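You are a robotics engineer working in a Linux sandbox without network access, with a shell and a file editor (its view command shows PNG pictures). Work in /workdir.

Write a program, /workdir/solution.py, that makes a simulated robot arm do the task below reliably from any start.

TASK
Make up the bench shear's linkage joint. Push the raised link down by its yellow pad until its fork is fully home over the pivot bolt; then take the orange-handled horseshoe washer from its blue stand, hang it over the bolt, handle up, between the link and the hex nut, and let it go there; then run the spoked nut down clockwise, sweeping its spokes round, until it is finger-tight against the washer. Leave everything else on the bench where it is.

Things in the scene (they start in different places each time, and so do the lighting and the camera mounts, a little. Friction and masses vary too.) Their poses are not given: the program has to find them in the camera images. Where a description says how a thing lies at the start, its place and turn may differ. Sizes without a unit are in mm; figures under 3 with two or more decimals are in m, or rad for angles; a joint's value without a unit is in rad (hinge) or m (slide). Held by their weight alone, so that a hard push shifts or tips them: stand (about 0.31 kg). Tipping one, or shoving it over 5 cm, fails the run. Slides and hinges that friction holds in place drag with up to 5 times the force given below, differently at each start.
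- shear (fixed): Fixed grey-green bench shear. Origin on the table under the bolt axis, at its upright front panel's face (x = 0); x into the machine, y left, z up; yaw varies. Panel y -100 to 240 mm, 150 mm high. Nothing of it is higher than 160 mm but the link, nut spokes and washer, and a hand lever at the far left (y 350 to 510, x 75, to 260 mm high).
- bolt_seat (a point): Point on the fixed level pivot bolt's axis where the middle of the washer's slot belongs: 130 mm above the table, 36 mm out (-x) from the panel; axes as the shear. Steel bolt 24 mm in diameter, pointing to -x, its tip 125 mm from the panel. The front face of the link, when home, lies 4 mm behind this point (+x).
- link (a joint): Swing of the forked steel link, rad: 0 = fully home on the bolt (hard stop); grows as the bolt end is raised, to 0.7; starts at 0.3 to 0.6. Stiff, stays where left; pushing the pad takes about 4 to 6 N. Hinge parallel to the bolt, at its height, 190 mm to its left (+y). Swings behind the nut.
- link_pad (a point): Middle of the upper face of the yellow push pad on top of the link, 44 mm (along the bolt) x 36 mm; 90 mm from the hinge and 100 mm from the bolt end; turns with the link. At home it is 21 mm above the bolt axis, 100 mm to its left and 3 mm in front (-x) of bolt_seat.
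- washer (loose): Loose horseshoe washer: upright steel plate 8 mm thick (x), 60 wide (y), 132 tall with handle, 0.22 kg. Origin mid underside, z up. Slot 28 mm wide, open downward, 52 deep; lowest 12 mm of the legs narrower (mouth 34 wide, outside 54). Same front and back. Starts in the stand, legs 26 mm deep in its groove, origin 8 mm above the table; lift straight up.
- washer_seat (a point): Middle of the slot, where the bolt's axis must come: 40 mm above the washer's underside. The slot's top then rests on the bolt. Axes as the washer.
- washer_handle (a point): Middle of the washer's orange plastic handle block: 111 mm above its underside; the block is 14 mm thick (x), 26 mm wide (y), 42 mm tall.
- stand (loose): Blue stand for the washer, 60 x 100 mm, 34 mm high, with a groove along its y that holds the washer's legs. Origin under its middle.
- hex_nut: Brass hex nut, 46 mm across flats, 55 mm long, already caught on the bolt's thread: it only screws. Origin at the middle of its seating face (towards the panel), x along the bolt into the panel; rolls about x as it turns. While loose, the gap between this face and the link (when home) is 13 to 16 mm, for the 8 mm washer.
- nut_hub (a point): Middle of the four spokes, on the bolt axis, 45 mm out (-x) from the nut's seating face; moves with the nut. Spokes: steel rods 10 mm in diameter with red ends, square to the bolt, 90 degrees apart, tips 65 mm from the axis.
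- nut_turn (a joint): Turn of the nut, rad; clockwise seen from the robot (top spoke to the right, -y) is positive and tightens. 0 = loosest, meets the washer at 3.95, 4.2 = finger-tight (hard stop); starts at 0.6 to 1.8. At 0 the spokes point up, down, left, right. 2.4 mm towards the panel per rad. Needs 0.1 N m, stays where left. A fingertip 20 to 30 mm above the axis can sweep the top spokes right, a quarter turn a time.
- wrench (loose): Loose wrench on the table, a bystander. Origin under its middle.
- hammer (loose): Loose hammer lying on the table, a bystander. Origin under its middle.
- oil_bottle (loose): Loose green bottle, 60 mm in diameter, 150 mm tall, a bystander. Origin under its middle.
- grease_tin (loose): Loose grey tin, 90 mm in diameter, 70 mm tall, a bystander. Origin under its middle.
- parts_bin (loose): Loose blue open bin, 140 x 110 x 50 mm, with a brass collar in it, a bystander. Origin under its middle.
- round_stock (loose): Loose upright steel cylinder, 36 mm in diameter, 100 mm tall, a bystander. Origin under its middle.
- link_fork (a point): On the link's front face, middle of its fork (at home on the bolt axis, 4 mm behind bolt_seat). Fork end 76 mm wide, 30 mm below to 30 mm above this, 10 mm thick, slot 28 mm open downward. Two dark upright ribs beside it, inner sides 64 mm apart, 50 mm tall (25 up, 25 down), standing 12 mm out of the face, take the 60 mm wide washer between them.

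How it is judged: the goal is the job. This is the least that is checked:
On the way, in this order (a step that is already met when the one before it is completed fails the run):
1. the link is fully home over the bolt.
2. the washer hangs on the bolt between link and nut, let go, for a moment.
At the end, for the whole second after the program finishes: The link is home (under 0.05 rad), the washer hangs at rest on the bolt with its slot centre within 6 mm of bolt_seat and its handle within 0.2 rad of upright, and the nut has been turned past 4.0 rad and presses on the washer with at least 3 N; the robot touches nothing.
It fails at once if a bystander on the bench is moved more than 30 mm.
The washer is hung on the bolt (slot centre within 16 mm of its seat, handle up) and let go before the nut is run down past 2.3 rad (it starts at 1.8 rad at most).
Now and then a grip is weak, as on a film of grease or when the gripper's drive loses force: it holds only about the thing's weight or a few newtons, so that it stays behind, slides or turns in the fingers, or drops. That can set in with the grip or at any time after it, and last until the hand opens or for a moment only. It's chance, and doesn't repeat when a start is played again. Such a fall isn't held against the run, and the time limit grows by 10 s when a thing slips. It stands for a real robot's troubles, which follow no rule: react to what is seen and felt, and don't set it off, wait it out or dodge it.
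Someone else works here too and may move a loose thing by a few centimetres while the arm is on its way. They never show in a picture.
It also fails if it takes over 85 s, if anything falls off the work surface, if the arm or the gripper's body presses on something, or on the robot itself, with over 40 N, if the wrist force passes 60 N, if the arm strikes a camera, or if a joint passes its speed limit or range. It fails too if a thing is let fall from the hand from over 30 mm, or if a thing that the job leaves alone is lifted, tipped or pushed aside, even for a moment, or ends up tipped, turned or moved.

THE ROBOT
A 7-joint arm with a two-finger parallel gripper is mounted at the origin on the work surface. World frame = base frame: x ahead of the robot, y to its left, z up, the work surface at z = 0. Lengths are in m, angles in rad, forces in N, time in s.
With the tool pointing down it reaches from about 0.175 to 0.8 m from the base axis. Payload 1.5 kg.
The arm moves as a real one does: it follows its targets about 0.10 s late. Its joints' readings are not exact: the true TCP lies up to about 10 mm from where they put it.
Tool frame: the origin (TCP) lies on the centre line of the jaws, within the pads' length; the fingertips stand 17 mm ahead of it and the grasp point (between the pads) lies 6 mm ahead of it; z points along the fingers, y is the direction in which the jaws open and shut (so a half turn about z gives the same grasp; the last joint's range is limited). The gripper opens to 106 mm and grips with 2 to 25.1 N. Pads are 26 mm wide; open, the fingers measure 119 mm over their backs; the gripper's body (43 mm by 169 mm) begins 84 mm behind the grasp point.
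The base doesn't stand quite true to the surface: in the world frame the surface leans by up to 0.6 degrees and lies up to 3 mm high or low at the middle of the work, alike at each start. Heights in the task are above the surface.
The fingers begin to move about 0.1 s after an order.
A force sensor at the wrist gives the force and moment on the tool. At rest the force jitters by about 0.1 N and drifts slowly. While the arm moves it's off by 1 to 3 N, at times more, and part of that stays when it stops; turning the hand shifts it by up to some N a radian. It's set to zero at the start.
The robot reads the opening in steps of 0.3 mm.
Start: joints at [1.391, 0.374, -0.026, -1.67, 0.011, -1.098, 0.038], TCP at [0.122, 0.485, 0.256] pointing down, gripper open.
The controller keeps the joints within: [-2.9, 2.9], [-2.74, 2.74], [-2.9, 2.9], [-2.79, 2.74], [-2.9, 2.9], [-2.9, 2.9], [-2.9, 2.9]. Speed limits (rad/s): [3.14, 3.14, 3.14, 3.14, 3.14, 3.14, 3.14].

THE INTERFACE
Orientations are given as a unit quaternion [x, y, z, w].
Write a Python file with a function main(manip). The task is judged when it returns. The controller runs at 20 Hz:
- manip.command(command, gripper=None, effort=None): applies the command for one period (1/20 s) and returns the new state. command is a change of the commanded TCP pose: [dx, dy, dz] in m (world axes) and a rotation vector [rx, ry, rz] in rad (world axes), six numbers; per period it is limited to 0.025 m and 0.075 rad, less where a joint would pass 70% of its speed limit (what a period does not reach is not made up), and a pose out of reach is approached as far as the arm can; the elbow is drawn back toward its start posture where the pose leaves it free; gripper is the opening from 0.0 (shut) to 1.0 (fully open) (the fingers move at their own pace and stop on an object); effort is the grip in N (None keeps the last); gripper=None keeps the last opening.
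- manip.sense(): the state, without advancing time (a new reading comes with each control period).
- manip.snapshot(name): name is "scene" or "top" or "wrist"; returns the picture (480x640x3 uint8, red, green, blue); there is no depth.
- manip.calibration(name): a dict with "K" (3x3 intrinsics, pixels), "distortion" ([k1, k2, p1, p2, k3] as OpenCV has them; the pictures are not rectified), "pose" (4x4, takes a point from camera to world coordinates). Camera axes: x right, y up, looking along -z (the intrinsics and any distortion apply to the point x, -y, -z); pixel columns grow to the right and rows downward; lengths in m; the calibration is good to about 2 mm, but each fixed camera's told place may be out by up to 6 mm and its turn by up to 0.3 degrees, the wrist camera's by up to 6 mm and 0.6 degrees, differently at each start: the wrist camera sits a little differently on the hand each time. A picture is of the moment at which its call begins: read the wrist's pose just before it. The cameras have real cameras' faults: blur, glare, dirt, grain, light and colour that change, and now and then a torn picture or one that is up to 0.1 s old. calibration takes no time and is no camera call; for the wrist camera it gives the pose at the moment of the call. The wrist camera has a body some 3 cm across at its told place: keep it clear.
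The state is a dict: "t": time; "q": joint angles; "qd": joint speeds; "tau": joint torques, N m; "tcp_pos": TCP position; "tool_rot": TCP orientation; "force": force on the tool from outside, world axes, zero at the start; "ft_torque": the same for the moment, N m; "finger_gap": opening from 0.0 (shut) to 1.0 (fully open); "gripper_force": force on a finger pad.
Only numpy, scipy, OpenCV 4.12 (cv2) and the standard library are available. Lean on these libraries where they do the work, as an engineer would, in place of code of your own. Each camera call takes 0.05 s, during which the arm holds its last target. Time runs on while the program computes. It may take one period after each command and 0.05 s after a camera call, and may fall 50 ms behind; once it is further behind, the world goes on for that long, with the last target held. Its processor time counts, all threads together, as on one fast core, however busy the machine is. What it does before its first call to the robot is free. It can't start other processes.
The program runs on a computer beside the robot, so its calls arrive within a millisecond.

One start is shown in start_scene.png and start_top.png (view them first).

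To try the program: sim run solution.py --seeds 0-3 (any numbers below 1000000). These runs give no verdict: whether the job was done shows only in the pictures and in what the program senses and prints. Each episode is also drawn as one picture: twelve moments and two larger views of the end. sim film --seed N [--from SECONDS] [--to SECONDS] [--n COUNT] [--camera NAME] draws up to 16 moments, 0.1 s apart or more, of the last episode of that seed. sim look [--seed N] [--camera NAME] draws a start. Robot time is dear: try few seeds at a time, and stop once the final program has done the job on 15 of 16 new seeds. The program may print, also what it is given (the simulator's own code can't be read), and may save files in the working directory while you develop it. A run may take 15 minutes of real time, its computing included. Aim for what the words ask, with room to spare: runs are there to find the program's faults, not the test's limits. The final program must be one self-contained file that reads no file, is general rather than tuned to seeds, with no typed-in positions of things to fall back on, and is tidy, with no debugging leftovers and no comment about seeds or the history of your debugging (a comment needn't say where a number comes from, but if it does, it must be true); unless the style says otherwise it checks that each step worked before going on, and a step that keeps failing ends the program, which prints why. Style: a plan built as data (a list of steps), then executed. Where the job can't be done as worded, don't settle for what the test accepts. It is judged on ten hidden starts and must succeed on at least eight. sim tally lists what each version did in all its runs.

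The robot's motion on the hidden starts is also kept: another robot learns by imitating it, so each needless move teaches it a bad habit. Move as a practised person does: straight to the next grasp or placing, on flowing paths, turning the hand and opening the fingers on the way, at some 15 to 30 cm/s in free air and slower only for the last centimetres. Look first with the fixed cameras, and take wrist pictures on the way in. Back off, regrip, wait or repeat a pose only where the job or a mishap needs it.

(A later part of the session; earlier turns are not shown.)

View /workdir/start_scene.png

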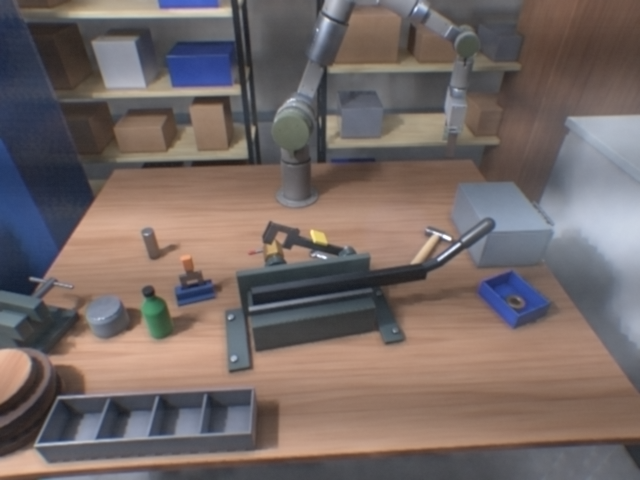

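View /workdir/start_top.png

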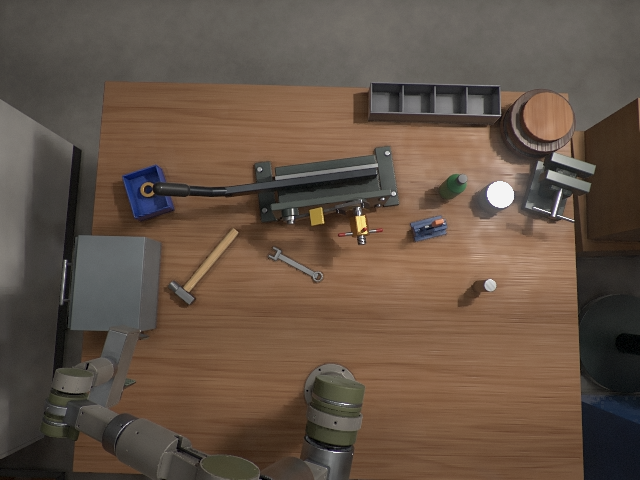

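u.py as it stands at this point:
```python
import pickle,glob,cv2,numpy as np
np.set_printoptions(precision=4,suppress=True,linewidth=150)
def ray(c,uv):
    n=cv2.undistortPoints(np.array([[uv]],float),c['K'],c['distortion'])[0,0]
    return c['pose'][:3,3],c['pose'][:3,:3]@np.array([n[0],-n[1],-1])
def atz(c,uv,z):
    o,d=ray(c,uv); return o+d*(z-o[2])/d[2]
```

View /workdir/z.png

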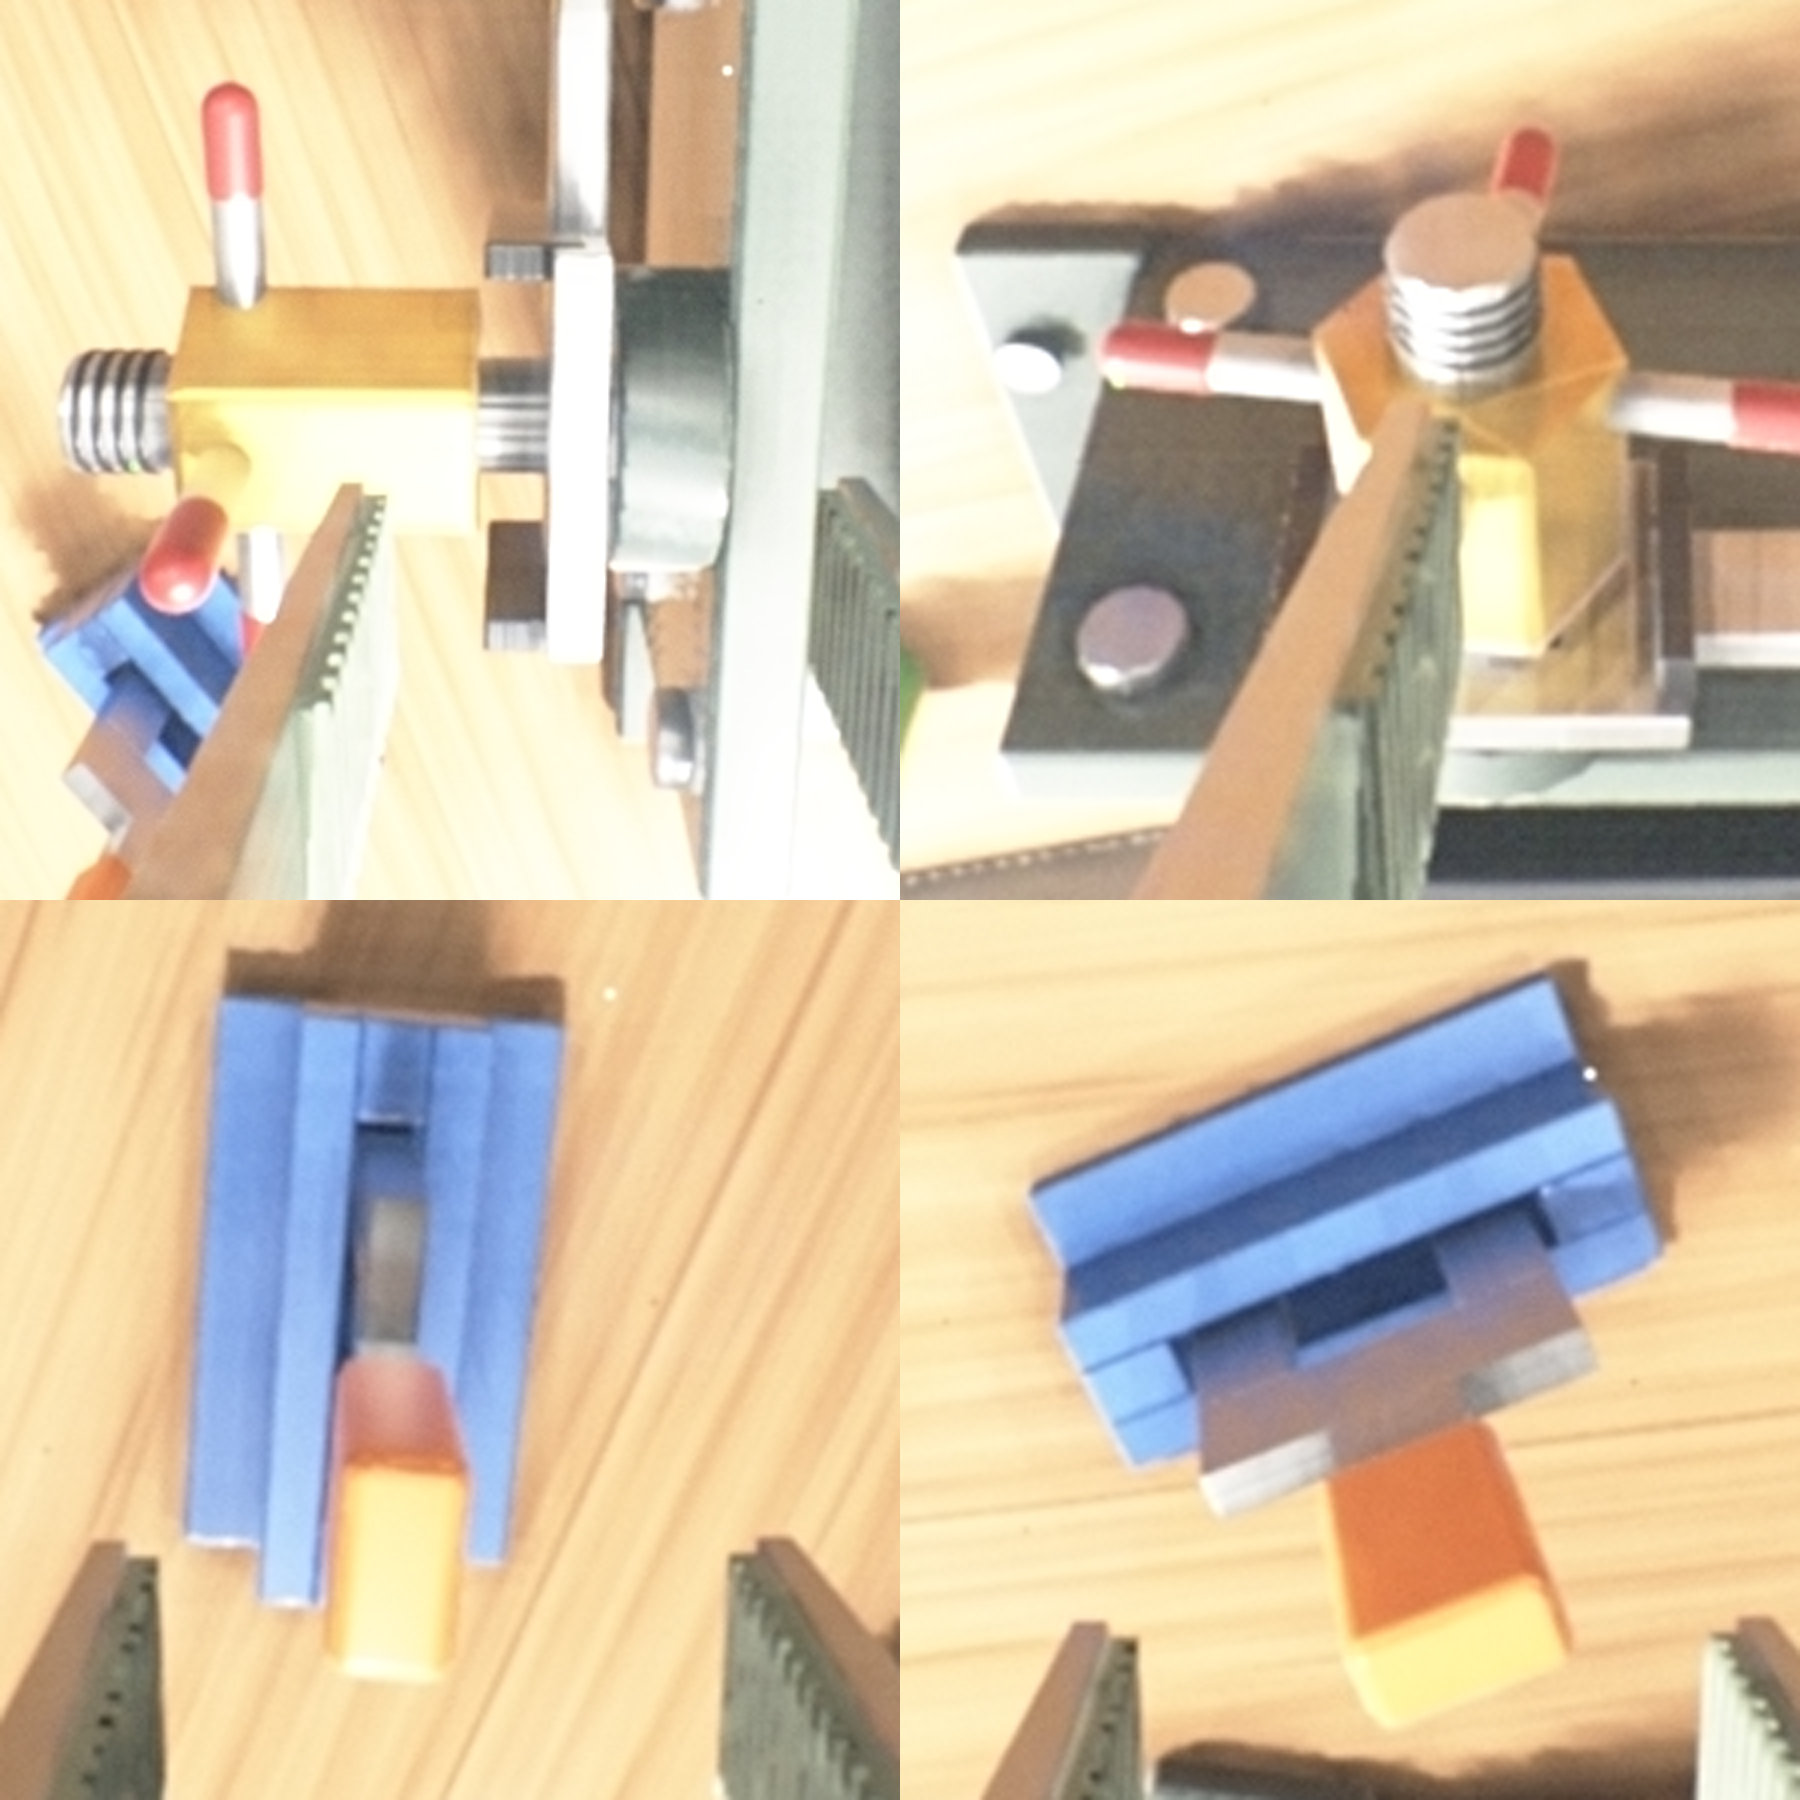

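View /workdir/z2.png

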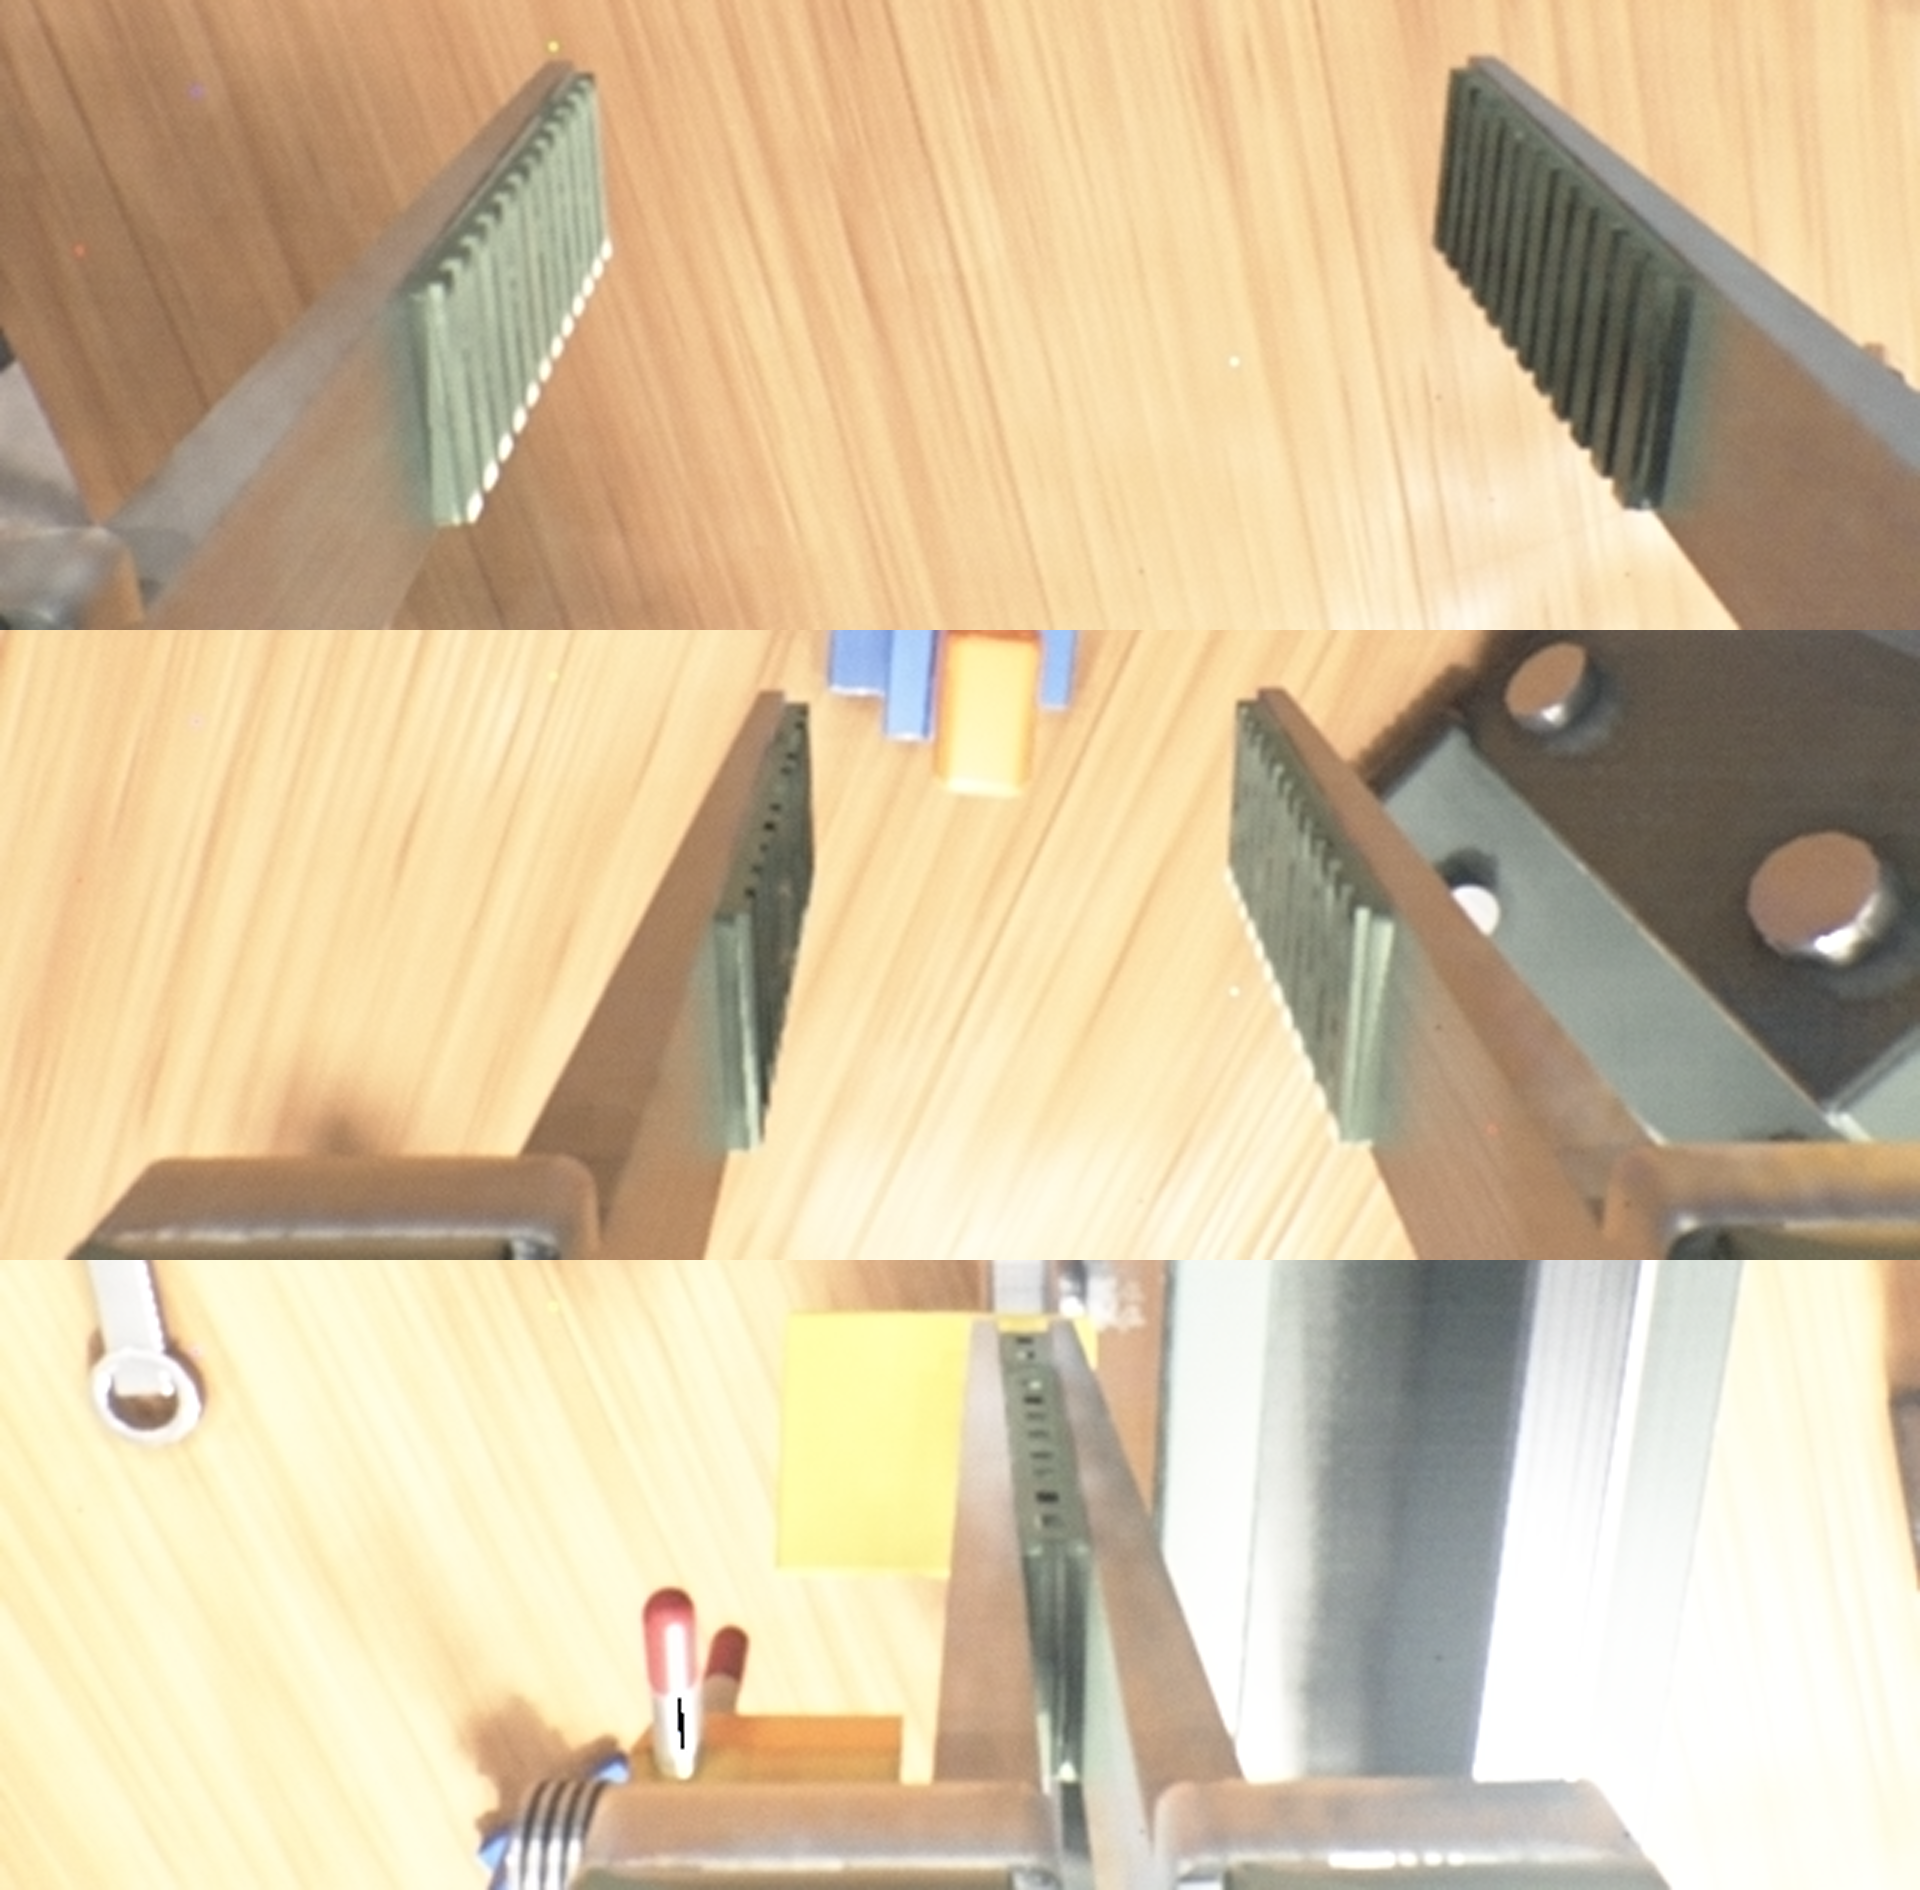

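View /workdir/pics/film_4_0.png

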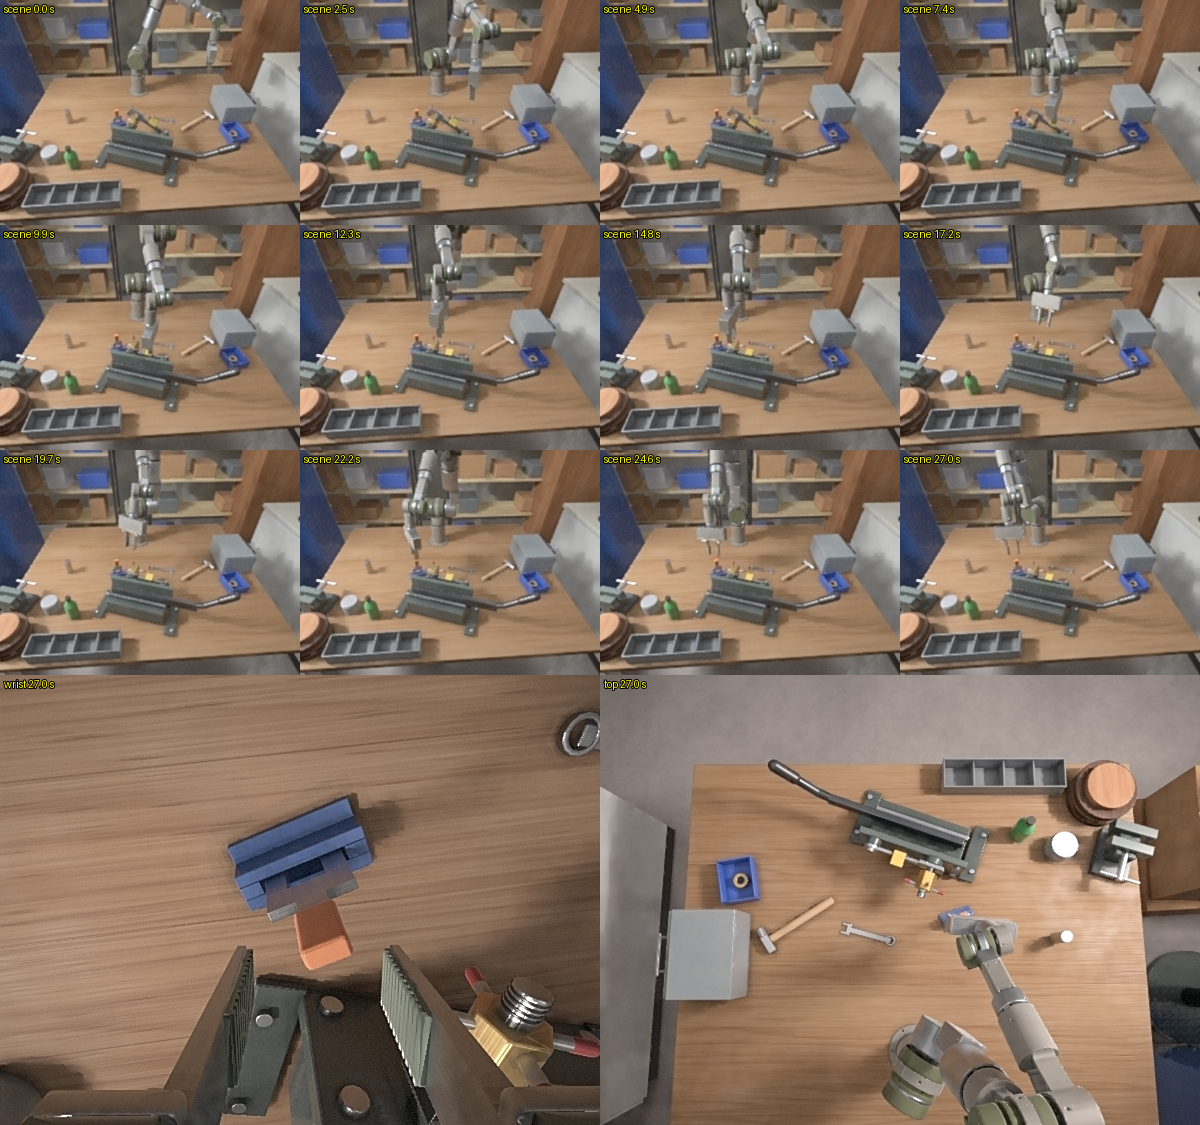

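```bash
cd /workdir; cat > m1.py <<'E'
from u import *
from scipy.spatial.transform import Rotation as Ro
from scipy.optimize import least_squares
o=pickle.load(open('d/survey.pkl','rb'))
w=[x for x in o if x[0]=='wrist']
def T(s):
    M=np.eye(4);M[:3,:3]=Ro.from_quat(s['tool_rot']).as_matrix();M[:3,3]=s['tcp_pos'];return M
for x in w[:3]: print(np.linalg.inv(T(x[1]))@x[2]['pose'])
M=np.linalg.inv(T(w[0][1]))@w[0][2]['pose'];c=dict(w[0][2])
def proj(M,P):
    q=(P-M[:3,3])@M[:3,:3]*[1,-1,-1]
    return cv2.projectPoints(q,np.zeros(3),np.zeros(3),c['K'],c['distortion'])[0][:,0]
z=lambda a,oy:(np.array(a,float)-[0,oy]+.5)/3-.5+[0,270]
uv=np.vstack([z([(594,76),(611,250),(442,290),(478,518),(1450,70),(1436,243),(1678,288),(1628,507)],0),z([(808,706),(814,872),(748,915),(765,1145),(1237,703),(1228,868),(1358,910),(1340,1140)],630)])
def pts(hw,z0,z1):
    return np.array([(sx*hw,sy*g,zz) for g in (.053,.0265) for sy in (-1,1) for zz in (z1,z0) for sx in (1,-1)])
def f(p):
    N=M.copy();N[:3,3]+=p[:3];N[:3,:3]=Ro.from_rotvec(p[3:6]).as_matrix()@M[:3,:3]
    return np.r_[(proj(N,pts(p[6],p[7],.017))-uv).ravel(),p[:3]/.004,p[3:6]/.006]
r=least_squares(f,[0]*6+[.013,-.02],x_scale=.001);print(r.x,r.fun)
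N=M.copy();N[:3,3]+=r.x[:3];N[:3,:3]=Ro.from_rotvec(r.x[3:6]).as_matrix()@M[:3,:3]
c['pose']=N
for p in [(762,692),(783,692),(525,1150),(600,1235),(160,1160),(570,1158),(70,1255),(597,1200),(715,915)]:
    o_,d=ray(c,z(p,630)); print(p,[ (o_+d*(X-o_[0])/d[0])*1000 for X in (.013,.0215)])
E
python3 m1.py
```

```text
[[-0.0014  0.9682  0.2502  0.0675]
 [ 1.      0.0013  0.0008 -0.0047]
 [ 0.0004  0.2502 -0.9682 -0.1369]
 [ 0.      0.      0.      1.    ]]
[[-0.0014  0.9682  0.2502  0.0675]
 [ 1.      0.0013  0.0008 -0.0047]
 [ 0.0004  0.2502 -0.9682 -0.1369]
 [ 0.      0.      0.      1.    ]]
[[-0.0014  0.9682  0.2502  0.0675]
 [ 1.      0.0013  0.0008 -0.0047]
 [ 0.0004  0.2502 -0.9682 -0.1369]
 [ 0.      0.      0.      1.    ]]
[ 0.0034 -0.004   0.0041 -0.0073  0.0007  0.0016  0.0116 -0.0328] [ 0.713  -0.2078 -0.3619 -1.5392  0.4675 -0.1893 -2.3823 -0.2681  0.9447  0.1805 -0.0572 -1.0382 -4.3842 -2.3802  0.7239  0.2469  0.9559 -0.4987
  0.9717  0.869   0.6082  1.1936 -1.1072  0.4301  1.0259 -0.3118  0.865   1.2747  1.4942  1.3728  0.8706  0.4477  0.862  -0.9921  1.0269 -1.2218
  0.1183  0.2625]
(762, 692) [array([ 13.    , -32.5782,  17.7847]), array([ 21.5   , -29.0735,  -4.2863])]
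(783, 692) [array([ 13.    , -29.9783,  17.7531]), array([ 21.5   , -26.8547,  -4.3133])]
(525, 1150) [array([ 13.    , -36.2316, -62.848 ]), array([ 21.5   , -32.1914, -73.1002])]
(600, 1235) [array([ 13.    , -29.5847, -69.9593]), array([ 21.5   , -26.5188, -79.1691])]
(160, 1160) [array([ 13.    , -59.0652, -63.6596]), array([ 21.5   , -51.6781, -73.7928])]
(570, 1158) [array([ 13.    , -33.1526, -63.58  ]), array([ 21.5   , -29.5637, -73.7249])]
(70, 1255) [array([ 13.    , -59.6839, -71.2851]), array([ 21.5   , -52.2061, -80.3006])]
(597, 1200) [array([ 13.    , -30.4931, -67.1848]), array([ 21.5   , -27.2941, -76.8013])]
(715, 915) [array([ 13.    , -29.1302, -34.4712]), array([ 21.5   , -26.1309, -48.8828])]
```

```bash
cd /workdir; cat > vis.py <<'E'
import itertools

import cv2
import numpy as np
from scipy.spatial import ConvexHull
from scipy.spatial.transform import Rotation

MM = 0.001
DT = 0.05
UP = np.array([0.0, 0.0, 1.0])


# ---------------------------------------------------------------- frames

def frame(shift=(0, 0, 0), rotvec=(0, 0, 0)):
    T = np.eye(4)
    T[:3, :3] = cv2.Rodrigues(np.array(rotvec, float))[0]
    T[:3, 3] = shift
    return T


def yawed(x, y, z, yaw):
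    return frame((x, y, z), (0, 0, yaw))


def carry(T, points):
    return np.asarray(points) @ T[:3, :3].T + T[:3, 3]


def rotvec_of(R):
    return Rotation.from_matrix(R[:3, :3]).as_rotvec()


def tool_frame(state):
    return frame(state["tcp_pos"], Rotation.from_quat(state["tool_rot"]).as_rotvec())


def unit(v):
    return v / (np.linalg.norm(v, axis=-1, keepdims=True) + 1e-12)


# ---------------------------------------------------------------- shapes (mm)

def box(xs, ys, zs):
    return np.array(list(itertools.product(xs, ys, zs)), float)


def rod(xs, radius, sides=12, y=0, z=0, phase=0.0):
    """Prism along x."""
    angles = phase + np.arange(sides) * 2 * np.pi / sides
    return np.array([(x, y + radius * np.sin(a), z + radius * np.cos(a)) for x in xs for a in angles])


def spoke(quarter, rings):
    """Rod square to the nut's axis, given as (distance from the axis, radius) rings."""
    angles = np.arange(8) * np.pi / 4
    points = [(-45 + r * np.cos(a), r * np.sin(a), d) for d, r in rings for a in angles]
    return carry(frame(rotvec=(quarter * np.pi / 2, 0, 0)), points)


class Shape:
    """A rigid body made of convex parts: points on its edges, and its faces for hiding tests.

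    The 'blank' parts only hide what is behind them.
    """

    def __init__(self, parts, blank=(), step=5.0):
        hulls = [ConvexHull(p) for p in [*parts, *blank]]
        planes = [np.unique(h.equations.round(5), axis=0) for h in hulls]
        rows = []
        for i, hull in enumerate(hulls[:len(parts)]):
            for f, neighbours in enumerate(hull.neighbors):
                for g in neighbours[neighbours > f]:
                    n1, n2 = hull.equations[[f, g], :3]
                    if n1 @ n2 > 0.9999:
                        continue
                    a, b = hull.points[np.intersect1d(hull.simplices[f], hull.simplices[g])]
                    length = np.linalg.norm(b - a)
                    count = max(1, round(length / (step * max(1, length / 120))))
                    for p in a + np.outer((np.arange(count) + 0.5) / count, b - a):
                        if all((q[:, :3] @ p + q[:, 3]).max() > 0.2 for j, q in enumerate(planes) if j != i):
                            rows.append([*p * MM, *(b - a) / length, *n1, *n2, min(1, length / count / step)])
        rows = np.array(rows).reshape(-1, 13)
        self.points, self.tangents, self.n1, self.n2 = np.split(rows[:, :12], 4, axis=1)
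        self.weights = rows[:, 12]
        self.sharp = (self.n1 * self.n2).sum(1) < 0.6
        self.planes = (np.vstack(planes) * [1, 1, 1, MM]).astype(np.float32)
        self.starts = np.cumsum([0] + [len(p) for p in planes[:-1]])

    def facing(self, eye):
        """Indices of the points on outlines and on creases turned to the eye."""
        sight = eye - self.points
        a, b = (sight * self.n1).sum(1) > 0, (sight * self.n2).sum(1) > 0
        return np.flatnonzero((a != b) | (a & b & self.sharp))

    def hides(self, eye, points):
        rays = points - eye
        rays = (rays - unit(rays) * 1.5 * MM).astype(np.float32)
        rate = self.planes[:, :3] @ rays.T + np.float32(1e-12)
        t = -(self.planes[:, :3] @ eye.astype(np.float32) + self.planes[:, 3] + np.float32(0.1 * MM))[:, None] / rate
        enter = np.maximum.reduceat(np.where(rate < 0, t, 0), self.starts)
        leave = np.minimum.reduceat(np.where(rate > 0, t, 1), self.starts)
        return (np.maximum(enter, 0) < np.minimum(leave, 1)).any(0)


def finger(side):
    blade = np.vstack([box((-13, 13), (3, 6.3), (17,)), box((-13, 13), (3, 10), (-70,))])
    parts = [box((-11.6, 11.6), (0, 3), (-33, 17)), blade]
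    carriage = box((-22, 22), (0, 28), (-95, -72))
    return Shape([p * [1, side, 1] for p in parts], [carriage * [1, side, 1]], step=3)


SHAPES = {
    "shear": Shape([box((0, 16), (-100, 240), (0, 150)),
                    rod((-125, -22), 12, z=130),
                    rod((-22, 0), 30, 16, z=130),
                    rod((-22, 0), 26, 16, y=190, z=130)]),
    "link": Shape([box((-61, -17), (-108, -72), (15, 21)),
                   box((-32, -22), (-152, 0), (-15, 15)),
                   box((-32, -22), (-228, -152), (-30, 30)),
                   box((-44, -32), (-228, -222), (-25, 25)),
                   box((-44, -32), (-158, -152), (-25, 25))], step=4),
    "nut": Shape([rod((-55, 0), 26.56, 6)]
                 + [spoke(k, [(20, 5), (60, 5), (63.5, 3.6), (65, 1)]) for k in range(4)], step=4),
    "stand": Shape([box((-30, 30), (-50, 50), (0, 8)),
                    box((-15, -5), (-50, 50), (8, 34)), box((5, 15), (-50, 50), (8, 34)),
                    box((-5, 5), (-50, -32), (8, 34)), box((-5, 5), (32, 50), (8, 34))]),
    "washer": Shape([box((-7, 7), (-13, 13), (90, 132)),
                     box((-4, 4), (-30, 30), (52, 75)),
                     box((-4, 4), (-30, -14), (12, 52)), box((-4, 4), (14, 30), (12, 52)),
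                     box((-4, 4), (-27, -17), (0, 12)), box((-4, 4), (17, 27), (0, 12))],
                    [box((-4, 4), (-10, 10), (75, 90))], step=3),
    "finger+": finger(1),
    "finger-": finger(-1),
}


# ---------------------------------------------------------------- pictures

class View:
    """One picture with its camera; 'eye' takes camera (z ahead, y down) to world coordinates."""

    def __init__(self, name, image, calibration, state, twist=np.zeros(6)):
        self.name, self.rgb = name, image
        self.K, self.distortion = np.array(calibration["K"]), np.array(calibration["distortion"])
        self.eye = np.array(calibration["pose"]) @ np.diag([1.0, -1, -1, 1])
        self.tool, self.gap, self.twist = tool_frame(state), state["finger_gap"] * 106 * MM, twist
        self.smooth = cv2.GaussianBlur(image.astype(np.float32), (0, 0), 0.9)

    def pixels(self, points):
        """Projects points given in camera coordinates."""
        k1, k2, p1, p2, k3 = self.distortion
        depth = np.maximum(points[..., 2], 0.01)
        x, y = np.clip(points[..., 0] / depth, -1.3, 1.3), np.clip(points[..., 1] / depth, -1.3, 1.3)
        r2 = x * x + y * y
        k = 1 + r2 * (k1 + r2 * (k2 + r2 * k3))
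        u = x * k + 2 * p1 * x * y + p2 * (r2 + 2 * x * x)
        v = y * k + 2 * p2 * x * y + p1 * (r2 + 2 * y * y)
        return np.stack([self.K[0, 0] * u + self.K[0, 2], self.K[1, 1] * v + self.K[1, 2]], -1)

    def on_level(self, eye, pixels, z):
        """Where the rays through the pixels meet the level plane at height z."""
        flat = cv2.undistortPoints(np.array(pixels, float).reshape(-1, 1, 2), self.K, self.distortion)[:, 0]
        rays = np.c_[flat, np.ones(len(flat))] @ eye[:3, :3].T
        return eye[:3, 3] + rays * ((z - eye[2, 3]) / rays[:, 2:])


def sample(image, pixels):
    return cv2.remap(image, pixels.astype(np.float32), None, cv2.INTER_LINEAR, borderMode=cv2.BORDER_REPLICATE)


def inside(pixels, margin=4):
    return ((pixels > margin) & (pixels < np.array([639, 479]) - margin)).all(-1)


class Edges:
    """The edge points of the given bodies that a view should show."""

    def __init__(self, view, poses, bodies, thin=1):
        self.view, self.bodies = view, bodies
        back = {name: np.linalg.inv(T) for name, T in poses.items()}
        self.points, pixels, normals, weights = {}, [], [], []
        picks = [SHAPES[name].facing(back[name][:3, 3])[::thin] for name in bodies]
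        picks = [i[inside(view.pixels(carry(poses[name], SHAPES[name].points[i])))] for name, i in zip(bodies, picks)]
        seen = np.vstack([carry(poses[name], SHAPES[name].points[i]) for name, i in zip(bodies, picks)])
        clear = np.ones(len(seen), bool)
        for name, T in back.items():
            if clear.any():
                clear[clear] = ~SHAPES[name].hides(T[:3, 3], carry(T, seen[clear]))
        for name, i, keep in zip(bodies, picks, np.split(clear, np.cumsum([len(i) for i in picks]))):
            shape, i = SHAPES[name], i[keep]
            self.points[name] = shape.points[i]
            here = view.pixels(carry(poses[name], shape.points[i]))
            along = view.pixels(carry(poses[name], shape.points[i] + MM * shape.tangents[i])) - here
            scale = view.K[0, 0] * MM / carry(poses[name], shape.points[i])[:, 2]
            pixels.append(here)
            normals.append(unit(along)[:, ::-1] * [1, -1])
            weights.append(shape.weights[i] * np.minimum(1, 1.5 * np.linalg.norm(along, axis=1) / scale))
        self.pixels, self.normals, self.weights = np.vstack(pixels), np.vstack(normals), np.concatenate(weights)
        self.owner = np.repeat(bodies, [len(p) for p in pixels])

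    def moved(self, poses):
        """How far, in pixels along its normal, each point moves when the bodies take these poses."""
        points = np.vstack([carry(poses[name], p) for name, p in self.points.items()])
        return ((self.view.pixels(points) - self.pixels) * self.normals).sum(1)

    def profiles(self, reach):
        """Strength (0..1) and place of the picture's edges along each point's normal, out to +-reach pixels."""
        steps = np.arange(-reach - 2, reach + 3)
        line = self.pixels[:, None] + steps[:, None] * self.normals[:, None]
        side = 1.5 * (self.normals[:, ::-1] * [1, -1])[:, None]
        colour = sum(sample(self.view.smooth, line + k * side) for k in (-1, 0, 1)) / 3
        slope = np.linalg.norm(colour[:, 2:] - colour[:, :-2], axis=2)
        a, b, c = slope[:, :-2], slope[:, 1:-1], slope[:, 2:]
        peak = (b >= a) & (b > c)
        place = steps[2:-2] + np.where(peak, 0.5 * (a - c) / np.minimum(a - 2 * b + c, -1e-6), 0)
        return peak * b * b / (b * b + 18.0 ** 2), place
E
cat > dev.py <<'E'
from u import *
from vis import *
import vis
def draw(view,E,s=2,col=None,img=None):
    im=cv2.resize(np.ascontiguousarray(view.rgb[...,::-1]),None,fx=s,fy=s,interpolation=cv2.INTER_CUBIC) if img is None else img
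    for i,p in enumerate(E.pixels):
        q=((p+.5)*s-.5)
        cv2.circle(im,(int(q[0]*16),int(q[1]*16)),20,(255,0,255) if col is None else col[i],-1,cv2.LINE_AA,4)
    return im
E
cat > m2.py <<'E'
from dev import *
from scipy.optimize import least_squares
o=pickle.load(open('d/survey.pkl','rb'))
V=[View(n,im,c,s) for n,s,c,im in o if n=='wrist']
def poses(x,k):
    v=V[k]; mount=frame(x[:3],x[3:6])@np.linalg.inv(v.tool)@v.eye
    C=np.linalg.inv(v.tool@mount); S=C@yawed(*x[6:10])
    St=C@yawed(*x[12:16])
    P={'shear':S,'link':S@frame((0,.19,.13),(-(x[10] if k<4 else 0),0,0)),'nut':S@frame((-.040-.0024*(3.95-x[11]),0,.13),(x[11],0,0)),'stand':St,'washer':St@frame((0,0,.008))}
    for sg,n in((1,'finger+'),(-1,'finger-')): P[n]=np.linalg.inv(mount)@frame((0,sg*v.gap/2,0))
    return P
x=np.array([0.0034,-0.004,0.0041,-0.0073,0.0007,0.0016, .59,-.052,0,np.radians(-19.4),.55,1.7, .41,-.147,0,np.radians(21)])
def show(x,ks,f='z.png'):
    ims=[draw(V[k],Edges(V[k],poses(x,k),list(SHAPES))) for k in ks]
    cv2.imwrite(f,np.vstack([np.hstack(ims[i:i+2]) for i in range(0,len(ks),2)]))
if __name__=='__main__': show(x,[2,7,8,10])
E
python3 m2.py
```

View /workdir/z.png

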